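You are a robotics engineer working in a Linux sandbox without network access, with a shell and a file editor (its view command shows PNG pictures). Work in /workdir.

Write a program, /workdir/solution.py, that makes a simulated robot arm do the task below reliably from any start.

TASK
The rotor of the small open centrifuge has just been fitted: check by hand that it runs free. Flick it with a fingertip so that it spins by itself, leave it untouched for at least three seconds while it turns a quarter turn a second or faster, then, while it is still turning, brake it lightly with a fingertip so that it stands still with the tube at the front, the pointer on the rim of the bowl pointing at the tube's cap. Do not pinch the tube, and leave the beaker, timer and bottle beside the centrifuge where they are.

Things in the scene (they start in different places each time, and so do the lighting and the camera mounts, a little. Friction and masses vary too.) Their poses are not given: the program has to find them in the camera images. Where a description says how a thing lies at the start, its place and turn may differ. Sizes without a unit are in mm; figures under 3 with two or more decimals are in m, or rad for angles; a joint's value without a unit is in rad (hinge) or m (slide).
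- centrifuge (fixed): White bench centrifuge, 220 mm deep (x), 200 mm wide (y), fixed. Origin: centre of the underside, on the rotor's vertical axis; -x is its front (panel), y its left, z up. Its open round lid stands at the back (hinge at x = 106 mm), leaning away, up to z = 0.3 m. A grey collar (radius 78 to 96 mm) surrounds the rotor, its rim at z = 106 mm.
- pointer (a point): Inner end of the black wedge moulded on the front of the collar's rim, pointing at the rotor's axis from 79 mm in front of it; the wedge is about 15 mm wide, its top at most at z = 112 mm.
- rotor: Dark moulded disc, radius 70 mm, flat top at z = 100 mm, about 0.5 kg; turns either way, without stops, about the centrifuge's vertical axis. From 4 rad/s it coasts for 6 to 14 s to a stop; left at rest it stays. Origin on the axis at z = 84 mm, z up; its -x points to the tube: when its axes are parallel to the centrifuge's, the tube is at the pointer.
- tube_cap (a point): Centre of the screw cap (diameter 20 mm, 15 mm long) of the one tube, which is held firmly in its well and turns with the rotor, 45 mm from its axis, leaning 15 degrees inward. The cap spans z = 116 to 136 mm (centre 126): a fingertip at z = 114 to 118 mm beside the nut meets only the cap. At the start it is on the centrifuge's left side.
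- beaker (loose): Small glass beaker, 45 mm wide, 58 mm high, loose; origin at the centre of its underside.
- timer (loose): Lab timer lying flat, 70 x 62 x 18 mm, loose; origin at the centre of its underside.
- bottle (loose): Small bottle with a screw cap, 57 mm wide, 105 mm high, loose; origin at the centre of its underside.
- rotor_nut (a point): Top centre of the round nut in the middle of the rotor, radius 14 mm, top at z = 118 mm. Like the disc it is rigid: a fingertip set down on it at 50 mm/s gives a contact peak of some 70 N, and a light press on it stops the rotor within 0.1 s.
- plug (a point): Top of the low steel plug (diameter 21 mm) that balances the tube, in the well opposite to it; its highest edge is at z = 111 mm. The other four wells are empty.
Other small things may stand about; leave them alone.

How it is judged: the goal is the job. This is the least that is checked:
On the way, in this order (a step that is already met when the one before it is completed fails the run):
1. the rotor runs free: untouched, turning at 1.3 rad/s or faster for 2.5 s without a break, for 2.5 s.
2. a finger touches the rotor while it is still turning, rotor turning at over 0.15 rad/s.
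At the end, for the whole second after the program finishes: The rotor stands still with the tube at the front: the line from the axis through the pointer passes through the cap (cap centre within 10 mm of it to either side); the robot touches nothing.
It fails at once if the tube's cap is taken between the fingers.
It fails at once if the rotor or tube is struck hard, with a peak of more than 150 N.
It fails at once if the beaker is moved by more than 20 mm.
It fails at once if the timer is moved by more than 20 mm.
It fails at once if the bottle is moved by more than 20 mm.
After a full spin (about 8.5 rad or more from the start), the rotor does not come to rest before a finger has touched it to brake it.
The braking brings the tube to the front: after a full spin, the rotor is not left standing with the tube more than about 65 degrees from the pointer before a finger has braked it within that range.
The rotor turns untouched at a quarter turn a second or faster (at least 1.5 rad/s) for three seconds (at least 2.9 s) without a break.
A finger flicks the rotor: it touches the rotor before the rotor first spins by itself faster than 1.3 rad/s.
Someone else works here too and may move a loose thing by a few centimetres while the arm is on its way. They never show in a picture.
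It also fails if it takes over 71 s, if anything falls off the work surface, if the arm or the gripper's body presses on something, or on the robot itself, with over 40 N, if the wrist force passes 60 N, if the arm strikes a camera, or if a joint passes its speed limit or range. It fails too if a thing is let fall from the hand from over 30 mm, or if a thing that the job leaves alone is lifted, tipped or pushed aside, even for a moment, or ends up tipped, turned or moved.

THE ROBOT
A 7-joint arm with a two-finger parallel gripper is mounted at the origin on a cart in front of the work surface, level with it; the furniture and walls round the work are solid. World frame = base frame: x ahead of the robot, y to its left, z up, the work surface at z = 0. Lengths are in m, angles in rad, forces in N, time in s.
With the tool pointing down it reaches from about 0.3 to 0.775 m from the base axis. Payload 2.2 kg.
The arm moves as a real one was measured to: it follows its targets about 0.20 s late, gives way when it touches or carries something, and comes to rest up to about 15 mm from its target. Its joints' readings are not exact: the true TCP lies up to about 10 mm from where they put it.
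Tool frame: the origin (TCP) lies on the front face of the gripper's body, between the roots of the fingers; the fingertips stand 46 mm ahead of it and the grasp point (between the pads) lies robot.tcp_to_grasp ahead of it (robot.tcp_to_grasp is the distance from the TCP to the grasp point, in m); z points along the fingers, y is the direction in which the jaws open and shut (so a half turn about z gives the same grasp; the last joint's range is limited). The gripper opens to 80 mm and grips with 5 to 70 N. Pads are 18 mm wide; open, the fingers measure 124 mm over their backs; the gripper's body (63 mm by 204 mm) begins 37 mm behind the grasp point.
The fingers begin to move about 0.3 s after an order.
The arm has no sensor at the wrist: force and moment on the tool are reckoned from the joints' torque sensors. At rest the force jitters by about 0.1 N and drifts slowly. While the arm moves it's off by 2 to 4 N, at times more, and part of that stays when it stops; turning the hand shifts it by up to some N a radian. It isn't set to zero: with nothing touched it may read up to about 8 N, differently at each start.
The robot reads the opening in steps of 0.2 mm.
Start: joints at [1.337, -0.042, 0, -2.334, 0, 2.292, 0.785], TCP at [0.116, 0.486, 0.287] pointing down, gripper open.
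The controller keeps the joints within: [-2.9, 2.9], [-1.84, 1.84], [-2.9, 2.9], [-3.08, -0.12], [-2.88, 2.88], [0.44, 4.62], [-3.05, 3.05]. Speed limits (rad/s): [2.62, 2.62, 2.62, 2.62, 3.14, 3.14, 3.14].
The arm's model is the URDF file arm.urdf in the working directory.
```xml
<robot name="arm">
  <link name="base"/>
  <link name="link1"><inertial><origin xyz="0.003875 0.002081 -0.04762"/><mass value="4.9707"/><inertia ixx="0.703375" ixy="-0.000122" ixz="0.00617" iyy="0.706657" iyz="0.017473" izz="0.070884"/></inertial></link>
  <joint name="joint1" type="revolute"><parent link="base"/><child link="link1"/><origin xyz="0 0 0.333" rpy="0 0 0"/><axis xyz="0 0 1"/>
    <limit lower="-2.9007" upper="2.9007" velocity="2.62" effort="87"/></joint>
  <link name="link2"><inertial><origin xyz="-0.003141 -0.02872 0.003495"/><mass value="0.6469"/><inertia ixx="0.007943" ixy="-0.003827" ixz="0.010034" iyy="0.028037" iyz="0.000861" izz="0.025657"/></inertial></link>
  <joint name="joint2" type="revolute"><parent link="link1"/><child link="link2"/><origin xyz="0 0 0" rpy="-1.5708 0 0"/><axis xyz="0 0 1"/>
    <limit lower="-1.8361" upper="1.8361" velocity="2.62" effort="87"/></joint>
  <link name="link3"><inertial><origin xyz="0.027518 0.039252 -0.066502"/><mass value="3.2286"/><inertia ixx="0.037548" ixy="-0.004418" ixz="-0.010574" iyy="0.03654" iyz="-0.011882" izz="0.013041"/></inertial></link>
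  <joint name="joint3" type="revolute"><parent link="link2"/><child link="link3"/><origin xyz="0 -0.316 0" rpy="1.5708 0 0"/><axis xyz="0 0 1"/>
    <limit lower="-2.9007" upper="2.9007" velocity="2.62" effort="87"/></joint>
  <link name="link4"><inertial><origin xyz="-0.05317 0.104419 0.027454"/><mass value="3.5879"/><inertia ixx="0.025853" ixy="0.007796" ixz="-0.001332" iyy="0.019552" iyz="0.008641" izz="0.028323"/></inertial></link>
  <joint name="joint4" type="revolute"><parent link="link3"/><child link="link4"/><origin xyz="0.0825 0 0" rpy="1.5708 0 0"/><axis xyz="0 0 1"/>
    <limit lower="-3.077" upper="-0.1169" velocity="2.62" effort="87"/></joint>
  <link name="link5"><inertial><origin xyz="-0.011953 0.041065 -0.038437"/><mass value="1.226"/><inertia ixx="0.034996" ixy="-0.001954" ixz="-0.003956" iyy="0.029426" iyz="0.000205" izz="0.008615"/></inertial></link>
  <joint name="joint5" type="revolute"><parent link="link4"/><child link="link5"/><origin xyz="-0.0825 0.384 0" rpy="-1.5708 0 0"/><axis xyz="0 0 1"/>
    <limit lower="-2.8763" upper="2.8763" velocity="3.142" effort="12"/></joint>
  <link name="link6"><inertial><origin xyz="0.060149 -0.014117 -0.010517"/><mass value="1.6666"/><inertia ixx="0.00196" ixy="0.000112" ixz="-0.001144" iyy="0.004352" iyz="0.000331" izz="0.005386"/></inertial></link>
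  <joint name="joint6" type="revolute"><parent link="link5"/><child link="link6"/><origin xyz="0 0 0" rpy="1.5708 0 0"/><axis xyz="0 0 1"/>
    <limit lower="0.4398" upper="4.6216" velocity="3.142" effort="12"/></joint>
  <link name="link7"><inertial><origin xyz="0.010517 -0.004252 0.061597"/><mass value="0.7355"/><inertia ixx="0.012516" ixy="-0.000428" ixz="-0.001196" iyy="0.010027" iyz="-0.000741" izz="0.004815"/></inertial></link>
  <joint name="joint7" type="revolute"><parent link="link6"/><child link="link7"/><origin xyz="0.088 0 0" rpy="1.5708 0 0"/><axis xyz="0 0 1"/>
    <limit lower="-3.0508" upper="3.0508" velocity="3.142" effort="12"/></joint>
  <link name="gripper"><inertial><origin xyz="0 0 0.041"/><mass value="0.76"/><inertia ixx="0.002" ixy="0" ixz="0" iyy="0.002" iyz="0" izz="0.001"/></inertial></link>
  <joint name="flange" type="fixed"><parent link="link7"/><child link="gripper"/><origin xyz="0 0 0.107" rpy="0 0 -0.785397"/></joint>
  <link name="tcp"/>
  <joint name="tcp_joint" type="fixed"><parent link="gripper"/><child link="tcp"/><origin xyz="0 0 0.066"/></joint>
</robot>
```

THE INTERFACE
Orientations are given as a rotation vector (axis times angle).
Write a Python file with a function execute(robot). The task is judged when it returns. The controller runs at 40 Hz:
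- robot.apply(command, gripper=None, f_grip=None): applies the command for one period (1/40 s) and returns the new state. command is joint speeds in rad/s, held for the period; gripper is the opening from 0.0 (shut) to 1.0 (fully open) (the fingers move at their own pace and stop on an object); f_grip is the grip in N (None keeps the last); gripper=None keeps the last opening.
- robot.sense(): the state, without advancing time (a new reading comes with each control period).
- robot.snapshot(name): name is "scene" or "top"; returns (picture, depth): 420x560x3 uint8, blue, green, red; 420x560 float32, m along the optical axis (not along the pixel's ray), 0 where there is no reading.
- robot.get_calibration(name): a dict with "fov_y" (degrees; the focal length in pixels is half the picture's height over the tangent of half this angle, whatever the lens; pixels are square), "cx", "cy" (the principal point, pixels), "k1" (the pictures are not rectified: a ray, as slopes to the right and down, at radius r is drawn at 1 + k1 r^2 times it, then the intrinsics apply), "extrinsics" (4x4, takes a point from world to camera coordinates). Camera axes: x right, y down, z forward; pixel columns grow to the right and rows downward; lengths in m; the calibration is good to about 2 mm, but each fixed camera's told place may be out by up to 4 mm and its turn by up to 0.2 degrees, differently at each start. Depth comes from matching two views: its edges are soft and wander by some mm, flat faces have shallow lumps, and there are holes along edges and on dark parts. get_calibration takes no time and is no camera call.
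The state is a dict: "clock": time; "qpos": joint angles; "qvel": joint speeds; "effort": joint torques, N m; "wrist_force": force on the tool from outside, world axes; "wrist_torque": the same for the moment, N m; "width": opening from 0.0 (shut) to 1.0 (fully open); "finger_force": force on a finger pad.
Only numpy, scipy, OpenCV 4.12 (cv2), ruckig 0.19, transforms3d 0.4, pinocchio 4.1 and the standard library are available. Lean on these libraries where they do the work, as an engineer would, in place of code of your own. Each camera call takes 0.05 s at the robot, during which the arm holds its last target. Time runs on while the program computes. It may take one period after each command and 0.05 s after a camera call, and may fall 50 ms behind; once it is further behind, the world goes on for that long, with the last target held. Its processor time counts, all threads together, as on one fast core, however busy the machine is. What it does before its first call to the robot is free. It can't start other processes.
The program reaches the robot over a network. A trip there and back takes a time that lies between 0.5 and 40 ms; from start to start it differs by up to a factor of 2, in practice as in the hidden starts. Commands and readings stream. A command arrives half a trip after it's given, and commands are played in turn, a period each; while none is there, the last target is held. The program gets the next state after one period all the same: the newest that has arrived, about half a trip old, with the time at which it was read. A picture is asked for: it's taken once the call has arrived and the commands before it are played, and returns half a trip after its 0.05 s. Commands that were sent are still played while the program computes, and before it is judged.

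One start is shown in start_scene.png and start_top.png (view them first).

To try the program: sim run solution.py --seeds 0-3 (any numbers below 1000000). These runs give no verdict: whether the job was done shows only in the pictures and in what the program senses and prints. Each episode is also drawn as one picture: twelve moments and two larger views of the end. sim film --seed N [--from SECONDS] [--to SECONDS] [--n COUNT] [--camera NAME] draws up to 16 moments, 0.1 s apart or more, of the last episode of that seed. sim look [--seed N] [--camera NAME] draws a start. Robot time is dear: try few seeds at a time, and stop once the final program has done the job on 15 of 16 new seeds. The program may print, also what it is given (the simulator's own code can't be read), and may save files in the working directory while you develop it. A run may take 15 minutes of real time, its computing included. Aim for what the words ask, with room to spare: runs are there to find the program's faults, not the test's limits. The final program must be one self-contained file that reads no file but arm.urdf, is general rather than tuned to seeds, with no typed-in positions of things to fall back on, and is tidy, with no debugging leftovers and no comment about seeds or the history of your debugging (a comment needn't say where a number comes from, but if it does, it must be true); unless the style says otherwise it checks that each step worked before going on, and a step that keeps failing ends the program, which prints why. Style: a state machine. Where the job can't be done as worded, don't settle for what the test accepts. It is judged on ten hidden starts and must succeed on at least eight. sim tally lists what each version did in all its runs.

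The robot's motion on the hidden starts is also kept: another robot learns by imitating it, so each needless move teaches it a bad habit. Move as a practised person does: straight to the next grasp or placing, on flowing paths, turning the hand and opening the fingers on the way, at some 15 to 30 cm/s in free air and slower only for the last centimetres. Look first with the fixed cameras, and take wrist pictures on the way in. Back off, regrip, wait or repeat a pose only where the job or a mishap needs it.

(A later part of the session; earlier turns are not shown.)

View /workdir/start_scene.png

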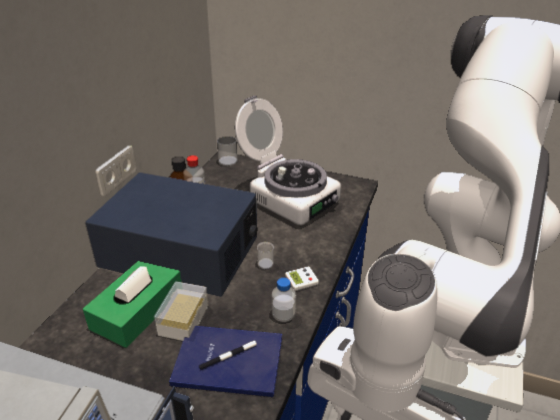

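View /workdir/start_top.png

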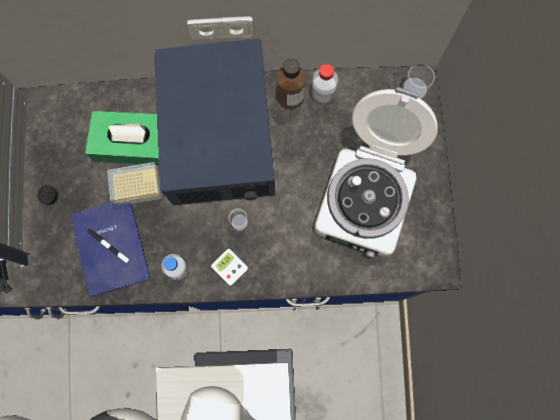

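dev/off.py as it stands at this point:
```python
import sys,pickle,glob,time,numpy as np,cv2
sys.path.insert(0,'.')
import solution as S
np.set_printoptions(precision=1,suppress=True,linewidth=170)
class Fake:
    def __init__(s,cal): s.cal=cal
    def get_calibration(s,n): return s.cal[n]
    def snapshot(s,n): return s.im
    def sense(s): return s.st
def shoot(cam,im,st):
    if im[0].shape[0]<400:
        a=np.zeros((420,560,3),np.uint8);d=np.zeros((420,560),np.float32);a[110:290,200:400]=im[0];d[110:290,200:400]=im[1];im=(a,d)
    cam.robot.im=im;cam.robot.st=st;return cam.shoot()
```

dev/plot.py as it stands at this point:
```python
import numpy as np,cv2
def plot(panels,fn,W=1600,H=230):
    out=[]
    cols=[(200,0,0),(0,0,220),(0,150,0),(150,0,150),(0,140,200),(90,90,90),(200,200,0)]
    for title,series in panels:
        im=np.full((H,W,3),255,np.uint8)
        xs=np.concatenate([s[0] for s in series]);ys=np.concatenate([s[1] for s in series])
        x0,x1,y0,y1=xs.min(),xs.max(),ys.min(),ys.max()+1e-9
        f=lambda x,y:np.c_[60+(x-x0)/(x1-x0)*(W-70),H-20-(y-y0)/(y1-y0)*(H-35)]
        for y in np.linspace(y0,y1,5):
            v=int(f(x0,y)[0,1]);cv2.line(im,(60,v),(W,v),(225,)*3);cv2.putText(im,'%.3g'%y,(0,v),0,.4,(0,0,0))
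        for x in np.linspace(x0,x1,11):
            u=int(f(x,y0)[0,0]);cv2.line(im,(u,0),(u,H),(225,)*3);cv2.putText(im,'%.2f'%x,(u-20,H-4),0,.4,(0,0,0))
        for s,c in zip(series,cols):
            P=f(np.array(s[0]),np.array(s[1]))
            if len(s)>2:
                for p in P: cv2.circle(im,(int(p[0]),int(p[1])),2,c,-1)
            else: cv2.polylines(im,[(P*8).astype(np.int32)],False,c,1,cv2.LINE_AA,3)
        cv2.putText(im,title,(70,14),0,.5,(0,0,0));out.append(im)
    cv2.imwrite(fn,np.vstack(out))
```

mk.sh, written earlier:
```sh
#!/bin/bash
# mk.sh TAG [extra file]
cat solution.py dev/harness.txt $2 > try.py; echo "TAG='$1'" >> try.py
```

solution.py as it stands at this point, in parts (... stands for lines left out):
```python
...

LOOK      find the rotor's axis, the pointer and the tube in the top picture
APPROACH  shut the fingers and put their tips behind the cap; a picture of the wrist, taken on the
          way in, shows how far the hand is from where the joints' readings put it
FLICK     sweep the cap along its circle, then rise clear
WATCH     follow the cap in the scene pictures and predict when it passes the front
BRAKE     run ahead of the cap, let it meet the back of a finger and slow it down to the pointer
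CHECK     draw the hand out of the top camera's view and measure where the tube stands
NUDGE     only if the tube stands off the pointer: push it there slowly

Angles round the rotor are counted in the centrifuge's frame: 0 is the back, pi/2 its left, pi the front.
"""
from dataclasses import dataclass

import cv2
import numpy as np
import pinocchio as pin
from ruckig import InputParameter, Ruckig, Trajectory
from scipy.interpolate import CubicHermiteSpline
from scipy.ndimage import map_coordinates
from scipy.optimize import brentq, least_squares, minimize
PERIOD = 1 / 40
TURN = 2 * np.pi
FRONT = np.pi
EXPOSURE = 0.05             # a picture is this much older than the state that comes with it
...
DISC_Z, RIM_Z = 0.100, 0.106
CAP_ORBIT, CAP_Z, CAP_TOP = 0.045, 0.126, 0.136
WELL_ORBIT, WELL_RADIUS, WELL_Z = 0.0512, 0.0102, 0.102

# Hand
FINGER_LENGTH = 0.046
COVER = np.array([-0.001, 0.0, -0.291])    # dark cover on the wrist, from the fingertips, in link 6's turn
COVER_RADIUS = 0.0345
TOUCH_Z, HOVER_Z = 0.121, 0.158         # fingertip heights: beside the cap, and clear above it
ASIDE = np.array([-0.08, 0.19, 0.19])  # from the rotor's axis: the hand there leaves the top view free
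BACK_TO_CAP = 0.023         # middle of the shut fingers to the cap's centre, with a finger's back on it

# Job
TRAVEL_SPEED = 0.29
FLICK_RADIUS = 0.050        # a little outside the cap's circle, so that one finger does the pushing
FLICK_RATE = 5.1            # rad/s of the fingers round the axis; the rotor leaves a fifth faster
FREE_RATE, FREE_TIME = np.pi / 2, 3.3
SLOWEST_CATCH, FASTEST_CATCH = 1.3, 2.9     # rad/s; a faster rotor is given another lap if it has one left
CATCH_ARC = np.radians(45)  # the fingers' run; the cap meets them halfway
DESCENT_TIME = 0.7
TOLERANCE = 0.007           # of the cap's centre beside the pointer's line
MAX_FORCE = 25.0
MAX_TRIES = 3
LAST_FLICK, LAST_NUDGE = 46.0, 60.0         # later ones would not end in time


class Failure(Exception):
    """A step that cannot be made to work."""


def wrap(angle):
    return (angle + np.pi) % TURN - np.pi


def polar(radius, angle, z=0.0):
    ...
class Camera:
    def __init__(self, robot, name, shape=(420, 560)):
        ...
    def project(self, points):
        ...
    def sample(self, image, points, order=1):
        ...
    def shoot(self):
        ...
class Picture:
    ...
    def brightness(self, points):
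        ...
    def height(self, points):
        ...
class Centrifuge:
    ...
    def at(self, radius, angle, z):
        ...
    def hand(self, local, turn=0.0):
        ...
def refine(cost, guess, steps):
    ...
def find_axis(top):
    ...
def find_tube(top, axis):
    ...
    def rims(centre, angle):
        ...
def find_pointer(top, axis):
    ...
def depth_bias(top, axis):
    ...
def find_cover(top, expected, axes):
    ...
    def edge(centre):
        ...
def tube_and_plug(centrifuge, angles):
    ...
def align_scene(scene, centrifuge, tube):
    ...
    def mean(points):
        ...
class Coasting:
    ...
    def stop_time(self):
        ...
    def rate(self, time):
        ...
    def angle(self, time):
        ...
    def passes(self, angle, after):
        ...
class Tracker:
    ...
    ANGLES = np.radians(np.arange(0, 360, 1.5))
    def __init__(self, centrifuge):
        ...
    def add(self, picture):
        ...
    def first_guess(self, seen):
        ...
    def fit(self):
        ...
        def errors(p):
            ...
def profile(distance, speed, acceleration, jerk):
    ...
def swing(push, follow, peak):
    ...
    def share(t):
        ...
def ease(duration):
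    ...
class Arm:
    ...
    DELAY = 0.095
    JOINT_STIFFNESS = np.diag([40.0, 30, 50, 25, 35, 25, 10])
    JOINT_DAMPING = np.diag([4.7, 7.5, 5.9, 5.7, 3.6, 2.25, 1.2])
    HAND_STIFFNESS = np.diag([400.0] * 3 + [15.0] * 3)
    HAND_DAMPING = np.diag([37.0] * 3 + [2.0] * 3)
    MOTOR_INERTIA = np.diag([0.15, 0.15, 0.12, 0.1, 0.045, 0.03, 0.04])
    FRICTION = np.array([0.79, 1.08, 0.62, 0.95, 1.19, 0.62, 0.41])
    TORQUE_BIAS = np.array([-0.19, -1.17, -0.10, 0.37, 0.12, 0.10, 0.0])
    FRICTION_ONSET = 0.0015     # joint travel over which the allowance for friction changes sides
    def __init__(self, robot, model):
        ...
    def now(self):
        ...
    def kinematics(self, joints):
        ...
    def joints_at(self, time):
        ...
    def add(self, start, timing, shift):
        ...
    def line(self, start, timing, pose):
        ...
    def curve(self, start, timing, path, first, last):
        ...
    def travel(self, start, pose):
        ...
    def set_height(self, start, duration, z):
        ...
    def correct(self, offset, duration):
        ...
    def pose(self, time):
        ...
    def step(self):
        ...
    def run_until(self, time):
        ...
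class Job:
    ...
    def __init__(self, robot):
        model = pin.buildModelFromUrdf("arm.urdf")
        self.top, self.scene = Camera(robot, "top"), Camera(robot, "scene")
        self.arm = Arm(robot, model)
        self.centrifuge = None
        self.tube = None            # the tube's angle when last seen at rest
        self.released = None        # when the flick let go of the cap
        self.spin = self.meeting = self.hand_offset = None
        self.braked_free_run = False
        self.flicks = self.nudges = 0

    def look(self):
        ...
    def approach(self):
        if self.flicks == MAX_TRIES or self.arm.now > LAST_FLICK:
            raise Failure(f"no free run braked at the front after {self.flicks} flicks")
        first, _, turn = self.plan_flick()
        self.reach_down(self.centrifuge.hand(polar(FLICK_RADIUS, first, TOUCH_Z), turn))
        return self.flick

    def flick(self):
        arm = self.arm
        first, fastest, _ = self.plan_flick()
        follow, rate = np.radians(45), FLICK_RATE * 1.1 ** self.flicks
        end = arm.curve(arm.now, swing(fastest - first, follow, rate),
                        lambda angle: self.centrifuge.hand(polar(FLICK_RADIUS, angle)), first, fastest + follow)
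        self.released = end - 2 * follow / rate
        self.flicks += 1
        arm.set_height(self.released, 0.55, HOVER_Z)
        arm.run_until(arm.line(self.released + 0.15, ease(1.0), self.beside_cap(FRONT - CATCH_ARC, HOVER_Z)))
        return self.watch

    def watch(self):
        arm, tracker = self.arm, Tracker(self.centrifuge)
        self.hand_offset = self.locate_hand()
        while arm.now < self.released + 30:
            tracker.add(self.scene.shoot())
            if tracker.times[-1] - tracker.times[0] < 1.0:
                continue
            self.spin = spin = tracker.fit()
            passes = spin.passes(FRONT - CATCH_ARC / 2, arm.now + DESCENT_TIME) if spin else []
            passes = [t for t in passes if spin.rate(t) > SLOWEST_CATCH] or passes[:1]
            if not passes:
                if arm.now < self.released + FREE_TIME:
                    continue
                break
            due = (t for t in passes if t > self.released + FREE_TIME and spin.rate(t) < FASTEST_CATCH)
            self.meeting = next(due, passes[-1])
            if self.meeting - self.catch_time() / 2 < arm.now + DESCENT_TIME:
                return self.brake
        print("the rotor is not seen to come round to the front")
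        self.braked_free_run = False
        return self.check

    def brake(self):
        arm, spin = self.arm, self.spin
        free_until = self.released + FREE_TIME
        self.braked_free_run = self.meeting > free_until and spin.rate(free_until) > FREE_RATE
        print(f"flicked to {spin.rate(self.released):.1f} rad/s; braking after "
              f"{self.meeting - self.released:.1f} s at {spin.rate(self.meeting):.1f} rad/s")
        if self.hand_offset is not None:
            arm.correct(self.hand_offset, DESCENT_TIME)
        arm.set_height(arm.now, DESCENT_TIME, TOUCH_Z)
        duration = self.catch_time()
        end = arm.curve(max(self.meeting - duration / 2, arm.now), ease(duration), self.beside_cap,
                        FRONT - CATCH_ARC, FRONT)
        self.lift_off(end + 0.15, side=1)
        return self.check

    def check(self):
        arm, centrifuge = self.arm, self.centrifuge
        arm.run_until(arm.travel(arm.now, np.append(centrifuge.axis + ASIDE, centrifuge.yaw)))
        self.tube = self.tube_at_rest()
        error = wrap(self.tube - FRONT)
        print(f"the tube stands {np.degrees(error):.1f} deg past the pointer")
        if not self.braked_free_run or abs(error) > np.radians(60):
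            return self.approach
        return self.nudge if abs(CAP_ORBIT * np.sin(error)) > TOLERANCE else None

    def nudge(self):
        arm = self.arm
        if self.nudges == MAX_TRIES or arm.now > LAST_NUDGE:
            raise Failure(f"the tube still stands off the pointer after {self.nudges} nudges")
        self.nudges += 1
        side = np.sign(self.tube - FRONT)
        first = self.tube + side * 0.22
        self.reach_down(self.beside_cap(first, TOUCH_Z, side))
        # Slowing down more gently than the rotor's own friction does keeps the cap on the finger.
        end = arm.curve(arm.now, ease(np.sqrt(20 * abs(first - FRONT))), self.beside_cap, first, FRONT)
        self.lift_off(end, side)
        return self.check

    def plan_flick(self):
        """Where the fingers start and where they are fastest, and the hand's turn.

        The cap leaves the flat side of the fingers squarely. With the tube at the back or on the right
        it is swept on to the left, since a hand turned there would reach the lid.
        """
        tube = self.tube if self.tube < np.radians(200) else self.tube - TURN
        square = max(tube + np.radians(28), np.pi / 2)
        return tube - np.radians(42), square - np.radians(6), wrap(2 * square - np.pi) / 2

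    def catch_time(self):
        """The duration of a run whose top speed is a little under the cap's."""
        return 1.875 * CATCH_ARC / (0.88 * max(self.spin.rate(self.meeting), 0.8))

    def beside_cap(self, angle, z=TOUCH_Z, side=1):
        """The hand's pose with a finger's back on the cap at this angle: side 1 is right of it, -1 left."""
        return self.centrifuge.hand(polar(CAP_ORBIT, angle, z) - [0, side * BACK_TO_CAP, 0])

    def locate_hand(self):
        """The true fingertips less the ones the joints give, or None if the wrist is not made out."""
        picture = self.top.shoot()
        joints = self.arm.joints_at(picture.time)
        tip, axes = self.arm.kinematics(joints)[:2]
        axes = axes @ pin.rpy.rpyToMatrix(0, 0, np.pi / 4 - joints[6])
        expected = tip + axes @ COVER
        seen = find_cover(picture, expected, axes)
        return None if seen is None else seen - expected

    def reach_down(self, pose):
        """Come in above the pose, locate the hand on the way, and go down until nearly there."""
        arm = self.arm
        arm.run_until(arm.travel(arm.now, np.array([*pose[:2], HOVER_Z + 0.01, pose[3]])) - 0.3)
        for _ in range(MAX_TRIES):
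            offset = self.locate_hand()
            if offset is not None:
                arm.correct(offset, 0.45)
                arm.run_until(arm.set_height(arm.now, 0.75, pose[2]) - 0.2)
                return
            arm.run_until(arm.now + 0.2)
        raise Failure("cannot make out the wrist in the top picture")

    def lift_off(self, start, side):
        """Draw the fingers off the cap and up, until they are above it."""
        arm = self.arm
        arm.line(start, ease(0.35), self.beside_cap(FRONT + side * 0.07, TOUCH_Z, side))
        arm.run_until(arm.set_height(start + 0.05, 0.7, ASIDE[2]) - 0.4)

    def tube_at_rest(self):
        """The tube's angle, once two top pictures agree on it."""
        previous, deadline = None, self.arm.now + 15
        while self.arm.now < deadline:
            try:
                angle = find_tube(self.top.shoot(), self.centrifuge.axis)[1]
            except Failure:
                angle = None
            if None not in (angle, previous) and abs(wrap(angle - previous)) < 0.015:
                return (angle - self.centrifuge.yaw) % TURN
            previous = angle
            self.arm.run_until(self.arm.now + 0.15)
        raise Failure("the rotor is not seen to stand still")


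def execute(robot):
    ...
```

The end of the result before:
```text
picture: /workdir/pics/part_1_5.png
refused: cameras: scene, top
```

```bash
cd /workdir; cat > dev/crop.py <<'E'
import cv2,sys,numpy as np
im=cv2.imread(sys.argv[1]);u,v=map(int,sys.argv[2:4])
T=[cv2.resize(im[r*225+v-20:r*225+v+20,c*300+u-25:c*300+u+25],None,fx=8,fy=8,interpolation=cv2.INTER_CUBIC) for r in range(4) for c in range(4)]
cv2.imwrite('dev/b.png',np.clip(np.vstack([np.hstack(T[i:i+4]) for i in range(0,16,4)])*1.6,0,255))
E
python dev/crop.py pics/part_1_5.png 157 97
cat > dev/catch.py <<'E'
from off import *
from plot import plot
M=S.pin.buildModelFromUrdf('arm.urdf');pn=[]
for fn in sys.argv[1:]:
    d=pickle.load(open(fn,'rb'));R=Fake(d['cal']);R.st=d['log'][0][3];arm=S.Arm(R,M);m=d['misc']['meeting']
    L=[l for l in d['log'] if abs(l[3]['clock']-m-.2)<.9];t=np.array([l[3]['clock'] for l in L])-m
    Rz=S.pin.rpy.rpyToMatrix(0,0,d['yaw']);F=np.array([l[3]['wrist_force'] for l in L])@Rz;F-=F[0]
    v=np.array([(arm.kinematics(l[3]['qpos'])[2]@l[3]['qvel'])[:3] for l in L])@Rz*30
    pn.append((fn+' Fxyz vxyz',[(t,c) for c in np.c_[F,v].T]))
plot(pn,'dev/a.png',1400,300)
E
python dev/catch.py dev/runs/b_*
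```

View /workdir/dev/b.png

View /workdir/dev/a.png

```text
[ WARN:0@0.125] global loadsave.cpp:1063 imwrite_ Unsupported depth image for selected encoder is fallbacked to CV_8U.
```

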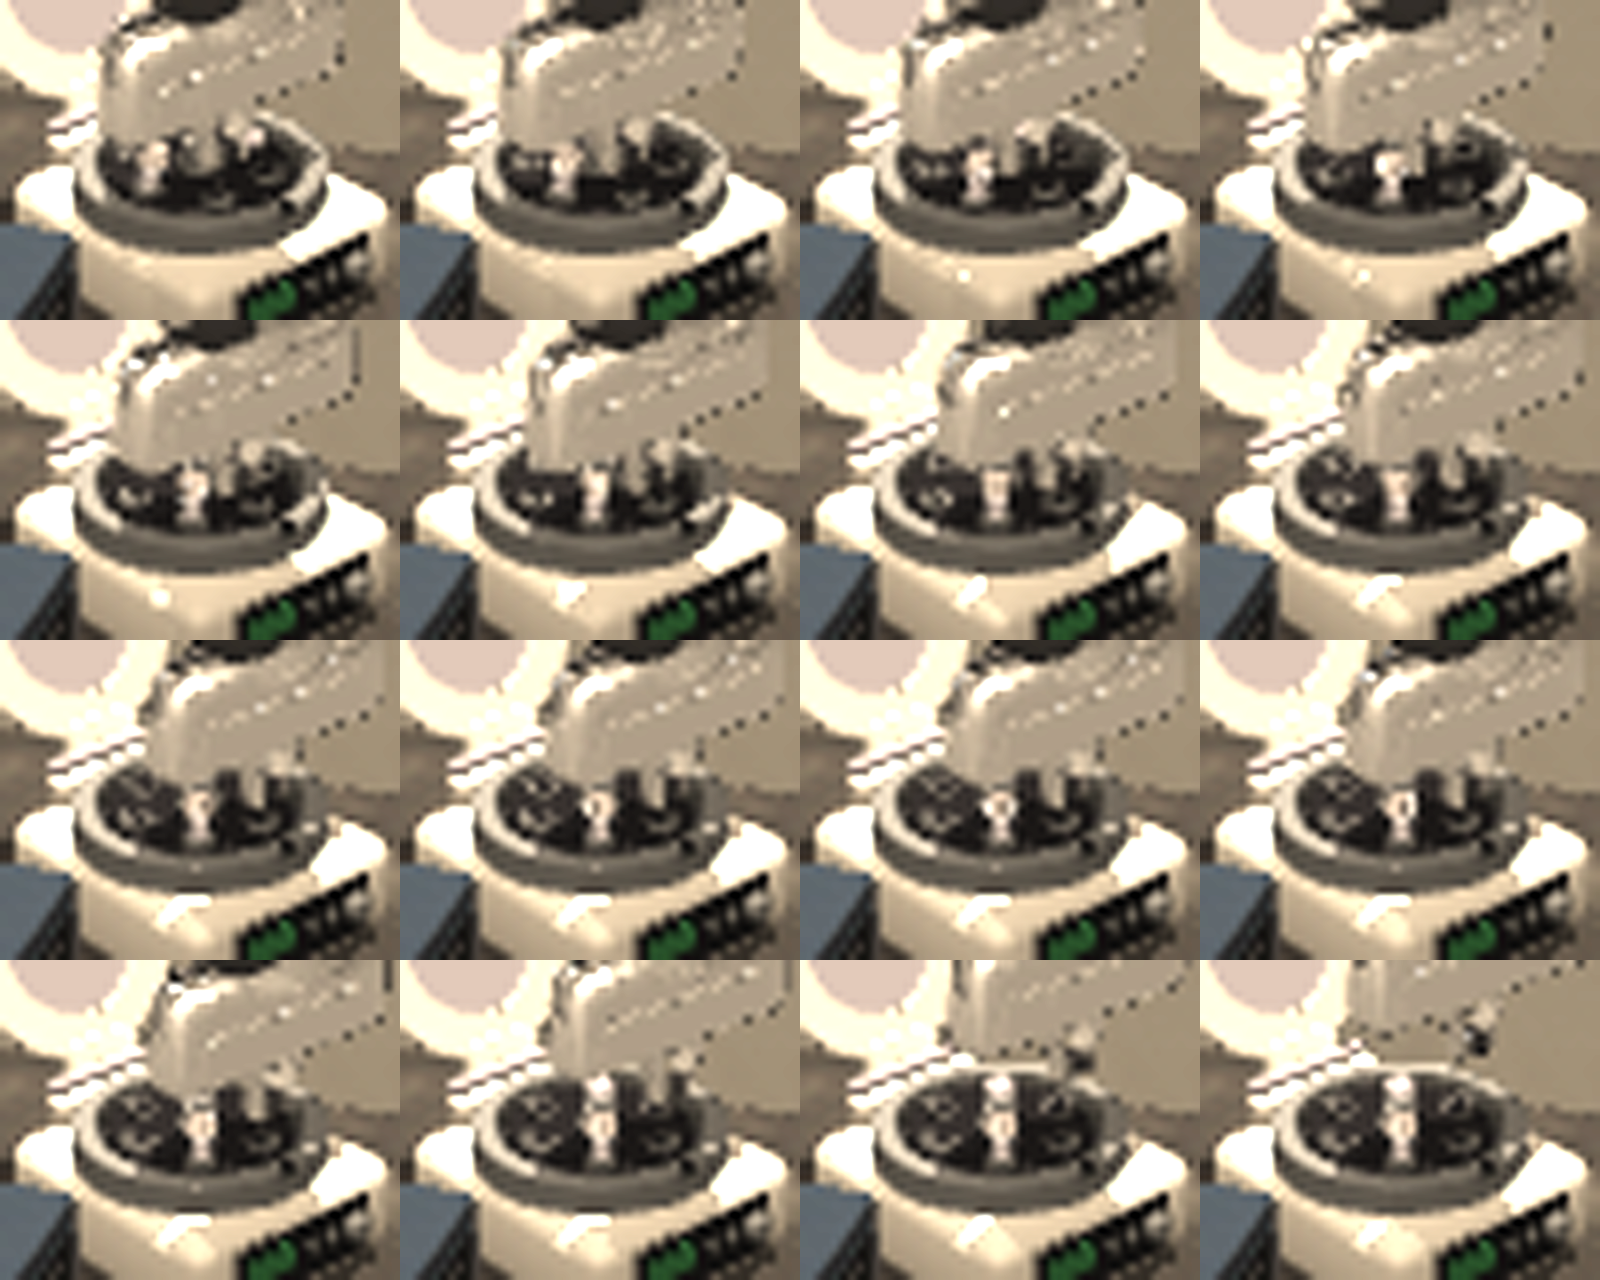

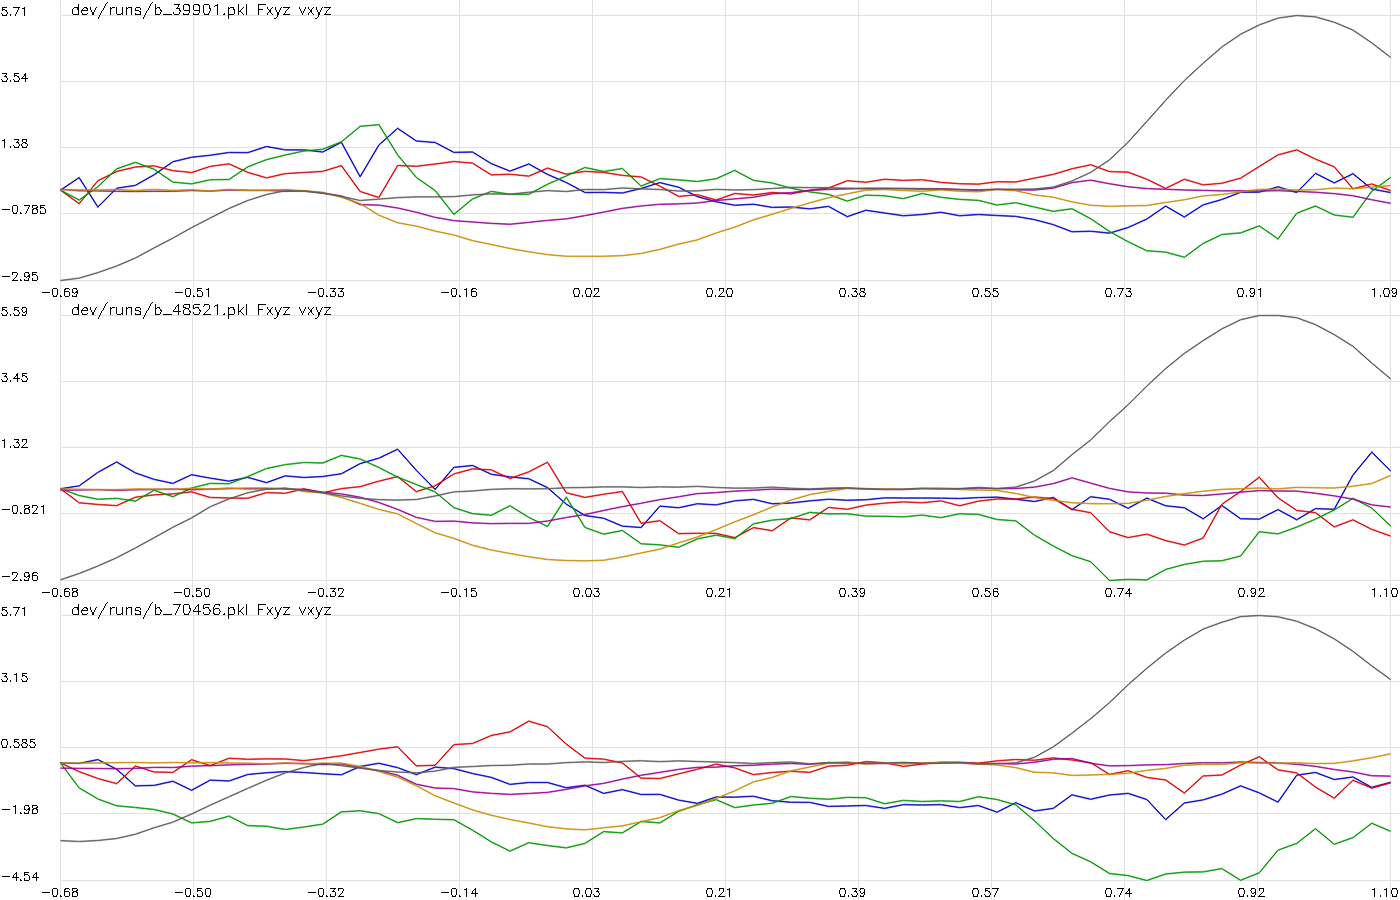

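```bash
cd /workdir; cat > dev/oned.py <<'E'
import numpy as np,itertools
rg=np.random.default_rng(0);N=1500
a=rg.uniform(.27,.65,N);e=rg.uniform(.1,.55,N);err=rg.normal(0,.08,N).clip(-.2,.2);u=rg.random(N)
def sim(push,follow,kap,gap,shape,lo=1.3,hi=2.9):
    # w: cap rate when finger at peak
    top=np.maximum(hi**2,lo**2+4*np.pi*a);w=np.sqrt(top-u*4*np.pi*a)
    v=kap*w;T1=2*push/v;T2=follow/v*{'cos':2,'lin':2,'par':3,'p15':2.5}[shape]
    def f(t):
        x=np.clip(1+t/T1,0,1);y=np.clip(t/T2,0,1)
        s={'cos':y+np.sin(np.pi*y)/np.pi,'lin':1-(1-y)**2,'par':1-(1-y)**3,'p15':1-(1-y)**2.5}[shape]
        return push*(x-np.sin(np.pi*x)/np.pi)+follow*s-push-follow
    dt=.004;t=-.6;th=-follow-gap+err+w*t-a*t*t/2;om=w-a*t;fp=f(t);mx=0*w
    while t<3.5:
        t+=dt;fn=f(t);vf=(fn-fp)/dt;fp=fn;om=np.sign(om)*np.maximum(abs(om)-a*dt,0);th=th+om*dt
        h=(th>fn)&(om>vf);mx=np.maximum(mx,h*(om-vf));om=np.where(h,vf-e*(om-vf),om);th=np.minimum(th,fn)
    return -np.degrees(th),mx
out=[]
for shape in('cos','lin','p15','par'):
  for follow in(40,55,70):
    r=[]
    for kap,gap in itertools.product((.8,.9,1,1.1),(.05,.1,.15,.2,.25)):
        x,mx=sim(np.radians(12),np.radians(follow),kap,gap,shape);r.append((np.mean(x>7),np.mean(x>4),kap,gap,x.mean(),np.percentile(x,99),mx.mean()))
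    r.sort(key=lambda z:z[0]+z[1]*.2);print(shape,follow,*[np.round(z,3).tolist() for z in r[:2]])
E
python dev/oned.py
```

```text
cos 40 [0.0, 0.023, 0.8, 0.2, 0.394, 4.594, 1.004] [0.005, 0.015, 0.8, 0.15, 0.279, 4.858, 0.86]
cos 55 [0.0, 0.008, 0.8, 0.2, 0.195, 3.51, 0.805] [0.0, 0.023, 0.8, 0.25, 0.388, 4.849, 0.923]
cos 70 [0.001, 0.003, 0.8, 0.2, 0.16, 2.55, 0.678] [0.0, 0.01, 0.8, 0.25, 0.261, 3.983, 0.769]
lin 40 [0.003, 0.037, 0.9, 0.2, 0.574, 5.062, 1.042] [0.005, 0.041, 0.8, 0.2, 0.572, 6.193, 1.003]
lin 55 [0.003, 0.027, 0.9, 0.2, 0.389, 5.201, 0.868] [0.004, 0.034, 1.1, 0.2, 0.7, 5.255, 1.097]
lin 70 [0.001, 0.015, 0.9, 0.2, 0.247, 4.397, 0.751] [0.001, 0.019, 1.0, 0.2, 0.339, 4.658, 0.816]
p15 40 [0.009, 0.039, 0.9, 0.15, 0.519, 6.775, 0.95] [0.002, 0.087, 1.0, 0.2, 0.833, 6.036, 1.147]
p15 55 [0.003, 0.081, 1.1, 0.2, 0.784, 6.471, 1.077] [0.01, 0.054, 1.0, 0.2, 0.597, 6.99, 0.967]
p15 70 [0.01, 0.04, 1.0, 0.2, 0.529, 6.917, 0.841] [0.013, 0.053, 1.1, 0.2, 0.666, 7.252, 0.947]
par 40 [0.022, 0.054, 0.9, 0.15, 0.682, 8.314, 0.973] [0.021, 0.074, 1.0, 0.15, 0.974, 17.432, 1.031]
par 55 [0.029, 0.061, 1.0, 0.15, 1.108, 32.432, 0.879] [0.033, 0.053, 0.9, 0.15, 0.836, 9.921, 0.835]
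par 70 [0.039, 0.065, 1.0, 0.15, 1.456, 47.432, 0.772] [0.037, 0.095, 1.1, 0.2, 1.025, 9.361, 0.951]
```

```bash
cd /workdir; python - <<'E'
s=open('solution.py').read()
def rep(a,b):
    global s
    assert s.count(a)==1,a
    s=s.replace(a,b)
def cut(a,b,new=''):
    global s
    i=s.index(a);j=s.index(b,i);s=s[:i]+new+s[j:]
rep('''CHECK     draw the hand out of the top camera's view and measure where the tube stands
NUDGE     only if the tube stands off the pointer: push it there slowly
''','''CHECK     draw the hand aside and measure where the tube stands; after a miss, back to APPROACH
''')
cut('FLICK_RATE = ','\n\nclass Failure','''FLICK_RATE = 4.9            # rad/s of the fingers round the axis; the rotor leaves about a quarter faster
FREE_RATE, FREE_TIME = np.pi / 2, 3.2
SLOWEST_CATCH, FASTEST_CATCH = 1.55, 3.0    # rad/s; a faster rotor is given another lap if it has one left
RUN_UP, SLOW_DOWN = np.radians(12), np.radians(55)      # the arcs of the braking finger's run
CATCH_SHARE, CATCH_LEAD = 0.8, 0.2          # at its fastest: its share of the cap's speed, its lead on the cap
DESCENT_TIME = 0.7
TOLERANCE = 0.0075          # of the cap's centre beside the pointer's line
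MAX_FORCE = 25.0
MAX_TRIES = 3
LAST_FLICK = 50.0           # a try begun later would not end in time
''')
rep("BACK_TO_CAP = 0.023","BACK_TO_CAP = 0.024")
rep("        self.flicks = self.nudges = 0\n","        self.flicks = 0\n        self.aim = FRONT            # where the brake is to end; a near miss shifts it\n")
rep('''        arm.run_until(arm.line(self.released + 0.15, ease(1.0), self.beside_cap(FRONT - CATCH_ARC, HOVER_Z)))
''','''        ready = self.ahead_of_cap(self.aim - SLOW_DOWN - RUN_UP, HOVER_Z)
        arm.run_until(arm.line(self.released + 0.15, ease(max(0.9, abs(ready[3] - arm.goal[3]))), ready))
''')
rep("spin.passes(FRONT - CATCH_ARC / 2, arm.now + DESCENT_TIME)","spin.passes(self.aim - SLOW_DOWN - CATCH_LEAD, arm.now + DESCENT_TIME)")
rep("if self.meeting - self.catch_time() / 2 < arm.now + DESCENT_TIME:","if self.meeting < arm.now + DESCENT_TIME + 0.2:")
cut("        duration = self.catch_time()","    def check",'''        rate = CATCH_SHARE * max(spin.rate(self.meeting), 1.0)
        end = arm.curve(self.meeting - 2 * RUN_UP / rate, swing(RUN_UP, SLOW_DOWN, rate), self.ahead_of_cap,
                        self.aim - SLOW_DOWN - RUN_UP, self.aim)
        arm.line(end + 0.2, ease(0.35), self.ahead_of_cap(self.aim + 0.07))
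        arm.run_until(arm.set_height(end + 0.25, 0.7, ASIDE[2]) - 0.4)
        return self.check

''')
cut("        if not self.braked_free_run or","    def plan_flick",'''        if self.braked_free_run and abs(error) < np.arcsin(TOLERANCE / CAP_ORBIT):
            return None
        if self.braked_free_run and abs(error) < 0.4:
            self.aim -= error / 2
        return self.approach

''')
cut("    def catch_time","    def locate_hand",'''    def ahead_of_cap(self, angle, z=TOUCH_Z):
        """The hand's pose with the cap, at this angle, against the back of a finger."""
        turn = 0.45 * (angle - FRONT)
        return self.centrifuge.hand(polar(CAP_ORBIT, angle, z) + polar(BACK_TO_CAP, turn - np.pi / 2), turn)

''')
cut("    def reach_down","    def tube_at_rest")
cut("        first, _, turn = self.plan_flick()","    def flick",'''        arm = self.arm
        first, _, turn = self.plan_flick()
        above = self.centrifuge.hand(polar(FLICK_RADIUS, first, HOVER_Z + 0.01), turn)
        arm.run_until(arm.travel(arm.now, above) - 0.3)
        for _ in range(MAX_TRIES):
            offset = self.locate_hand()
            if offset is not None:
                arm.correct(offset, 0.45)
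                arm.run_until(arm.set_height(arm.now, 0.75, TOUCH_Z) - 0.2)
                return self.flick
            arm.run_until(arm.now + 0.2)
        raise Failure("cannot make out the wrist in the top picture")

''')
open('solution.py','w').write(s)
E
cat > dev/post.txt <<'E'
_lh=Job.locate_hand
def _lh2(s):
    o=_lh(s);print('  offset',None if o is None else (o*1e3).round(1));return o
Job.locate_hand=_lh2
E
dev/mk.sh c dev/post.txt; sim run try.py --seeds 3,5,8,9 | grep -v drawn; python dev/catch.py dev/runs/c_*
```

```text
seed 3: ran (18.67 s, 0.23 s of it while the program computed)
  peaks (forces smoothed over 0.04 s; joint_speed as a share of its limit): {'wrist_N': 2.09, 'joint_speed': 0.43}
  printed:
    centrifuge at [ 0.573 -0.34 ], turned -19 deg; tube at 46 deg
      offset [ 1.1 -2.7  1.9]
      offset [ 1.3 -3.1  0.5]
    flicked to 6.5 rad/s; braking after 8.4 s at 2.7 rad/s
    the tube stands -7.6 deg past the pointer
    done: the rotor ran free and stands with the tube at the pointer
    file c_39901 end 17.25
seed 5: ran (20.21 s, 0.1 s of it while the program computed)
  peaks (forces smoothed over 0.04 s; joint_speed as a share of its limit): {'wrist_N': 2.09, 'joint_speed': 0.42}
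  printed:
    centrifuge at [ 0.545 -0.354], turned -29 deg; tube at 42 deg
      offset [-3.4  0.9 -2.6]
      offset [-2.4 -0.4 -2.8]
    flicked to 6.4 rad/s; braking after 9.5 s at 1.8 rad/s
    the tube stands -8.8 deg past the pointer
    done: the rotor ran free and stands with the tube at the pointer
    file c_70456 end 18.90
seed 8: ran (33.22 s, 0.22 s of it while the program computed)
  peaks (forces smoothed over 0.04 s; joint_speed as a share of its limit): {'wrist_N': 3.69, 'joint_speed': 0.62}
  printed:
    centrifuge at [ 0.52  -0.348], turned -13 deg; tube at 122 deg
      offset [-2.6 -1.2 -1.5]
      offset [-2.1 -1.1 -1.4]
    flicked to 6.4 rad/s; braking after 8.5 s at 2.5 rad/s
    the tube stands -10.6 deg past the pointer
      offset [-2.5 -1.  -1.2]
      offset [-1.9 -1.3 -1.9]
    flicked to 6.2 rad/s; braking after 8.8 s at 2.2 rad/s
    the tube stands -5.3 deg past the pointer
    done: the rotor ran free and stands with the tube at the pointer
    file c_21541 end 31.83
seed 9: stopped at 48.60 s: the program stopped with an error, or used up its computing time (48.6 s, 0.12 s of it while the program computed)
  peaks (forces smoothed over 0.04 s; joint_speed as a share of its limit): {'wrist_N': 4.7, 'joint_speed': 0.61}
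  printed:
    Traceback (most recent call last):
      File "/workdir/try.py", line 646, in execute
        _pk.dump(dict(log=R.log,pics=pics,cal=R.cal,axis=j.centrifuge.axis,yaw=j.centrifuge.yaw,end=end,
        ~~~~~~~~^^^^^^^^^^^^^^^^^^^^^^^^^^^^^^^^^^^^^^^^^^^^^^^^^^^^^^^^^^^^^^^^^^^^^^^^^^^^^^^^^^^^^^^^
    OSError: [Errno 27] File too large
    centrifuge at [ 0.513 -0.324], turned -13 deg; tube at 107 deg
      offset [ 3.3  1.7 -2. ]
      offset [ 4.   1.1 -1.2]
    flicked to 6.2 rad/s; braking after 8.7 s at 2.5 rad/s
    the tube stands -9.9 deg past the pointer
      offset [ 4.1  1.2 -1.5]
      offset [ 3.8  1.4 -0.2]
    flicked to 6.0 rad/s; braking after 9.1 s at 2.2 rad/s
    the tube stands -21.4 deg past the pointer
      offset [ 3.6  1.4 -0.6]
      offset [ 4.6  0.9 -2.2]
    flicked to 7.3 rad/s; braking after 10.1 s at 2.7 rad/s
    the tube stands 5.5 deg past the pointer
    done: the rotor ran free and stands with the tube at the pointer
    file c_50834 end 48.59
4 run
Traceback (most recent call last):
  File "/workdir/dev/catch.py", line 5, in <module>
    d=pickle.load(open(fn,'rb'));R=Fake(d['cal']);R.st=d['log'][0][3];arm=S.Arm(R,M);m=d['misc']['meeting']
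_pickle.UnpicklingError: pickle data was truncated
```

```bash
cd /workdir; rm dev/runs/c_50834.pkl; sed -i "s/(im\[110:290,200:400\].copy(),d\[110:290,200:400\].copy())/(im[110:290,200:400].copy(),0)/" dev/harness.txt; cat dev/post.txt > dev/exp.txt; cat >> dev/exp.txt <<'E'
def _brake(s):
    arm=s.arm;sp=s.spin
    t=sp.passes(FRONT,s.meeting)[0];print('hit at',t,'rate',sp.rate(t),sp)
    arm.correct(s.hand_offset,.7);arm.run_until(arm.line(arm.now,ease(.7),s.ahead_of_cap(FRONT)))
    while arm.now<t+3.5: s.scene.shoot()
    s.hit=t;s.cx=tuple(s.scene.centre);s.sp=tuple(vars(sp).values())
    arm.run_until(arm.set_height(arm.now,0.7,ASIDE[2])-.4)
    s.check()
Job.brake=_brake
E
dev/mk.sh e dev/exp.txt; sim run try.py --seeds 3,5 | grep -v drawn
cat > dev/v.py <<'E'
from off import *
from plot import plot
pn=[];rows=[]
for fn in sorted(glob.glob('dev/runs/e_*')):
    d=pickle.load(open(fn,'rb'));R=Fake(d['cal']);c=S.Camera(R,'scene');m=d['misc'];c.centre=np.array(m['cx']);ce=S.Centrifuge(d['axis'],d['yaw'])
    sp=S.Coasting(*m['sp']);A=np.radians(np.arange(70,200,.5));pts=S.tube_and_plug(ce,A)[:,:3];t=[];a=[];ims=[]
    u,v=c.project(d['axis']+[0,0,.11]).astype(int)
    for n,im,s in d['pics']:
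        if n=='scene' and s['clock']>m['hit']-.7:
            p=shoot(c,im,s);t.append(p.time-m['hit']);a.append(np.degrees(A[c.sample(cv2.GaussianBlur(p.grey,(0,0),1),pts).mean(1).argmax()]))
            ims.append(cv2.resize(R.im[0][v-20:v+20,u-15:u+25],None,fx=5,fy=5,interpolation=2))
    t=np.array(t);pn.append((fn,[(t,np.array(a),1),(t[t<.1],np.degrees(sp.angle(t[t<.1]+m['hit']))%360)]));rows.append(np.hstack(ims[1:19:2]))
plot(pn,'dev/a.png',1400,400);cv2.imwrite('dev/b.png',np.vstack(rows))
E
python dev/v.py
```

View /workdir/dev/a.png

View /workdir/dev/b.png

```text
seed 3: ran (21.49 s, 0.19 s of it while the program computed)
  peaks (forces smoothed over 0.04 s; joint_speed as a share of its limit): {'wrist_N': 2.09, 'joint_speed': 0.51}
  printed:
    centrifuge at [ 0.573 -0.34 ], turned -19 deg; tube at 46 deg
      offset [ 1.6 -3.   1.1]
      offset [ 1.2 -3.1  1.3]
    hit at 14.551193895674128 rate 2.502598437584057 Coasting(time=np.float64(6.7417), start_angle=np.float64(2.2221743242538223), start_rate=np.float64(5.917725908466856), dry=np.float64(0.30742858353193003), viscous=np.float64(0.03136709469658236))
    the tube stands -114.1 deg past the pointer
    done: the rotor ran free and stands with the tube at the pointer
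    file e_39901 end 20.10
seed 5: ran (20.08 s, 0.11 s of it while the program computed)
  peaks (forces smoothed over 0.04 s; joint_speed as a share of its limit): {'wrist_N': 2.54, 'joint_speed': 0.51}
  printed:
    centrifuge at [ 0.545 -0.354], turned -29 deg; tube at 42 deg
      offset [-3.4  0.9 -3.4]
      offset [-2.6 -0.3 -3.4]
    hit at 13.175574953747338 rate 2.71872754018826 Coasting(time=np.float64(6.8417), start_angle=np.float64(2.0286964721185803), start_rate=np.float64(5.6724713993131175), dry=np.float64(0.3282817133178026), viscous=np.float64(0.033317862458484816))
    the tube stands -106.4 deg past the pointer
    done: the rotor ran free and stands with the tube at the pointer
    file e_70456 end 18.77
2 run
```

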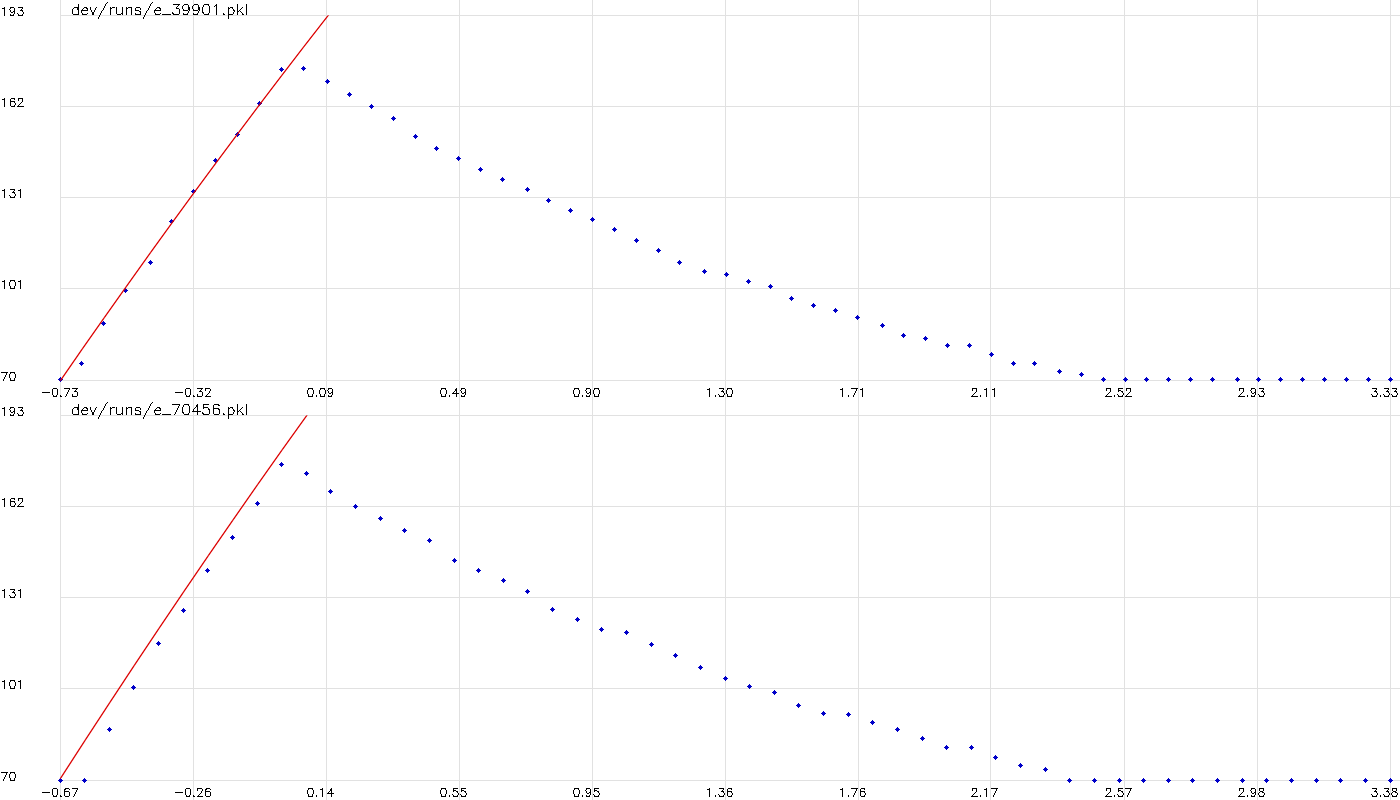

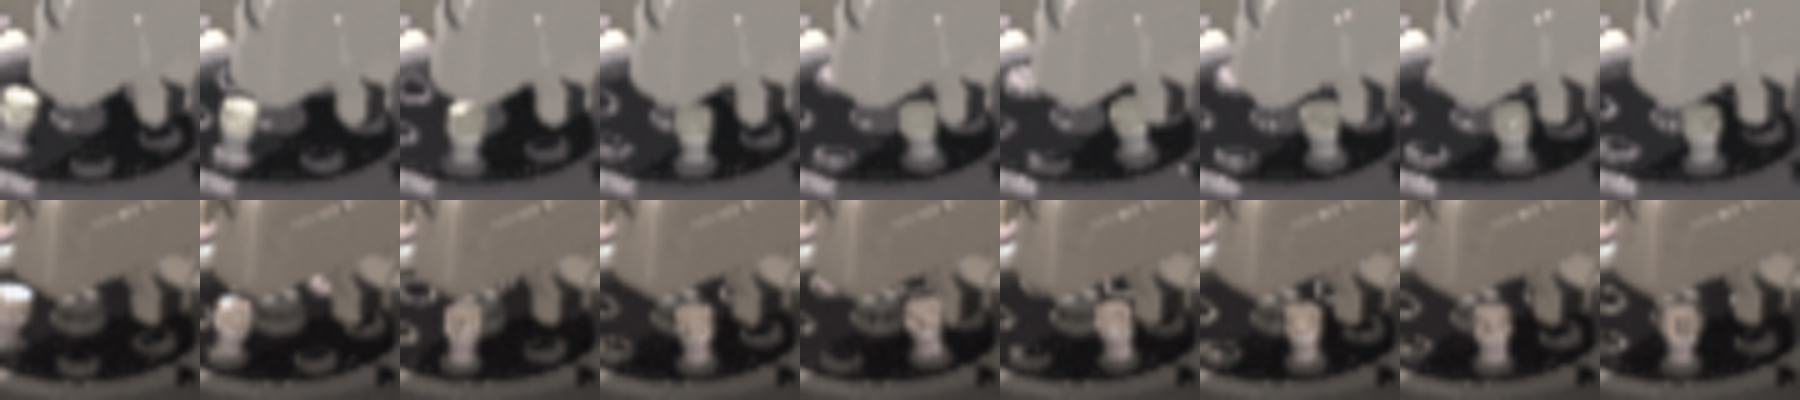

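```bash
cd /workdir; cat > dev/oned.py <<'E'
import numpy as np,itertools
from multiprocessing import Pool
rg=np.random.default_rng(0);N=800
a=rg.uniform(.25,.6,N);e0=rg.uniform(.45,.8,N);err=rg.normal(0,.06,N).clip(-.17,.17);u=rg.random(N)
def sim(push,follow,kap,gap,shape,hi=3.0,vend=.9):
    lo2=vend**2+2*a*(follow+gap)
    top=np.maximum(hi**2,lo2+4*np.pi*a);w=np.sqrt(top-u*4*np.pi*a)
    v=kap*w;T1=2*push/v;T2=follow/v*(2 if shape=='cos' else shape)
    def f(t):
        x=np.clip(1+t/T1,0,1);y=np.clip(t/T2,0,1)
        s=y+np.sin(np.pi*y)/np.pi if shape=='cos' else 1-(1-y)**shape
        return push*(x-np.sin(np.pi*x)/np.pi)+follow*s-push-follow
    dt=.004;t=-.6;th=-follow-gap+err+w*t-a*t*t/2;om=w-a*t;fp=f(t);r=np.random.default_rng(1)
    while t<5.5:
        t+=dt;fn=f(t);vf=(fn-fp)/dt;fp=fn;om=np.sign(om)*np.maximum(abs(om)-a*dt,0);th=th+om*dt
        h=(th>fn)&(om>vf);e=e0+r.uniform(-.12,.12,N);om=np.where(h,vf-e*(om-vf),om);th=np.minimum(th,fn)
    return -np.degrees(th)
def job(z):
    shape,follow=z;r=[]
    for kap,gap in itertools.product((.8,.9,1,1.1),(.05,.1,.15,.2)):
        x=sim(np.radians(15),np.radians(follow),kap,gap,shape);r.append((np.mean(x>14),np.mean(x>7),kap,gap,x.mean(),np.percentile(x,98)))
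    r.sort(key=lambda z:z[0]+z[1]*.3);return z,[np.round(z,3).tolist() for z in r[:2]]
x=sim(np.radians(12),np.radians(55),.8,.2,'cos');print(np.percentile(x,[10,50,75,90,98]))
for o in Pool(4).map(job,list(itertools.product(('cos',2,2.5,3),(55,90,130,170)))):print(*o)
E
python dev/oned.py
```

```text
[ 0.0299708   1.32564141  2.80818871  6.79213993 12.68102568]
('cos', 55) [[0.008, 0.06, 0.9, 0.15, 1.946, 10.234], [0.014, 0.041, 0.8, 0.1, 1.552, 11.906]]
('cos', 90) [[0.0, 0.002, 0.8, 0.15, 1.26, 5.039], [0.001, 0.014, 0.9, 0.15, 0.919, 6.168]]
('cos', 130) [[0.0, 0.004, 0.9, 0.15, 0.59, 3.978], [0.0, 0.01, 0.9, 0.2, 0.959, 5.569]]
('cos', 170) [[0.0, 0.002, 0.9, 0.15, 0.55, 3.72], [0.0, 0.008, 0.9, 0.2, 0.854, 5.352]]
(2, 55) [[0.048, 0.1, 0.9, 0.1, 2.605, 21.975], [0.031, 0.174, 1.1, 0.2, 4.542, 15.692]]
(2, 90) [[0.019, 0.045, 0.9, 0.1, 1.491, 12.789], [0.016, 0.06, 0.9, 0.15, 1.796, 13.089]]
(2, 130) [[0.001, 0.016, 1.0, 0.15, 1.026, 6.086], [0.002, 0.022, 0.9, 0.15, 1.237, 7.986]]
(2, 170) [[0.0, 0.004, 1.0, 0.15, 0.759, 5.103], [0.001, 0.03, 1.0, 0.2, 1.353, 7.941]]
(2.5, 55) [[0.012, 0.056, 0.9, 0.1, 1.832, 11.491], [0.009, 0.112, 0.9, 0.15, 2.635, 13.034]]
(2.5, 90) [[0.008, 0.064, 1.0, 0.15, 1.945, 11.51], [0.019, 0.041, 0.9, 0.1, 1.894, 12.62]]
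(2.5, 130) [[0.012, 0.049, 1.0, 0.15, 1.923, 11.478], [0.02, 0.082, 1.1, 0.15, 2.4, 13.619]]
(2.5, 170) [[0.018, 0.061, 1.0, 0.15, 2.166, 12.688], [0.025, 0.079, 1.1, 0.15, 2.624, 14.904]]
(3, 55) [[0.009, 0.055, 0.9, 0.1, 1.919, 12.175], [0.02, 0.085, 1.0, 0.1, 2.431, 13.62]]
(3, 90) [[0.028, 0.061, 1.0, 0.1, 2.863, 17.803], [0.029, 0.069, 0.9, 0.1, 2.603, 16.585]]
(3, 130) [[0.031, 0.109, 1.0, 0.15, 3.29, 17.164], [0.046, 0.109, 1.0, 0.1, 4.455, 35.601]]
(3, 170) [[0.055, 0.182, 1.1, 0.15, 4.433, 21.547], [0.06, 0.176, 1.0, 0.1, 6.417, 75.106]]
```

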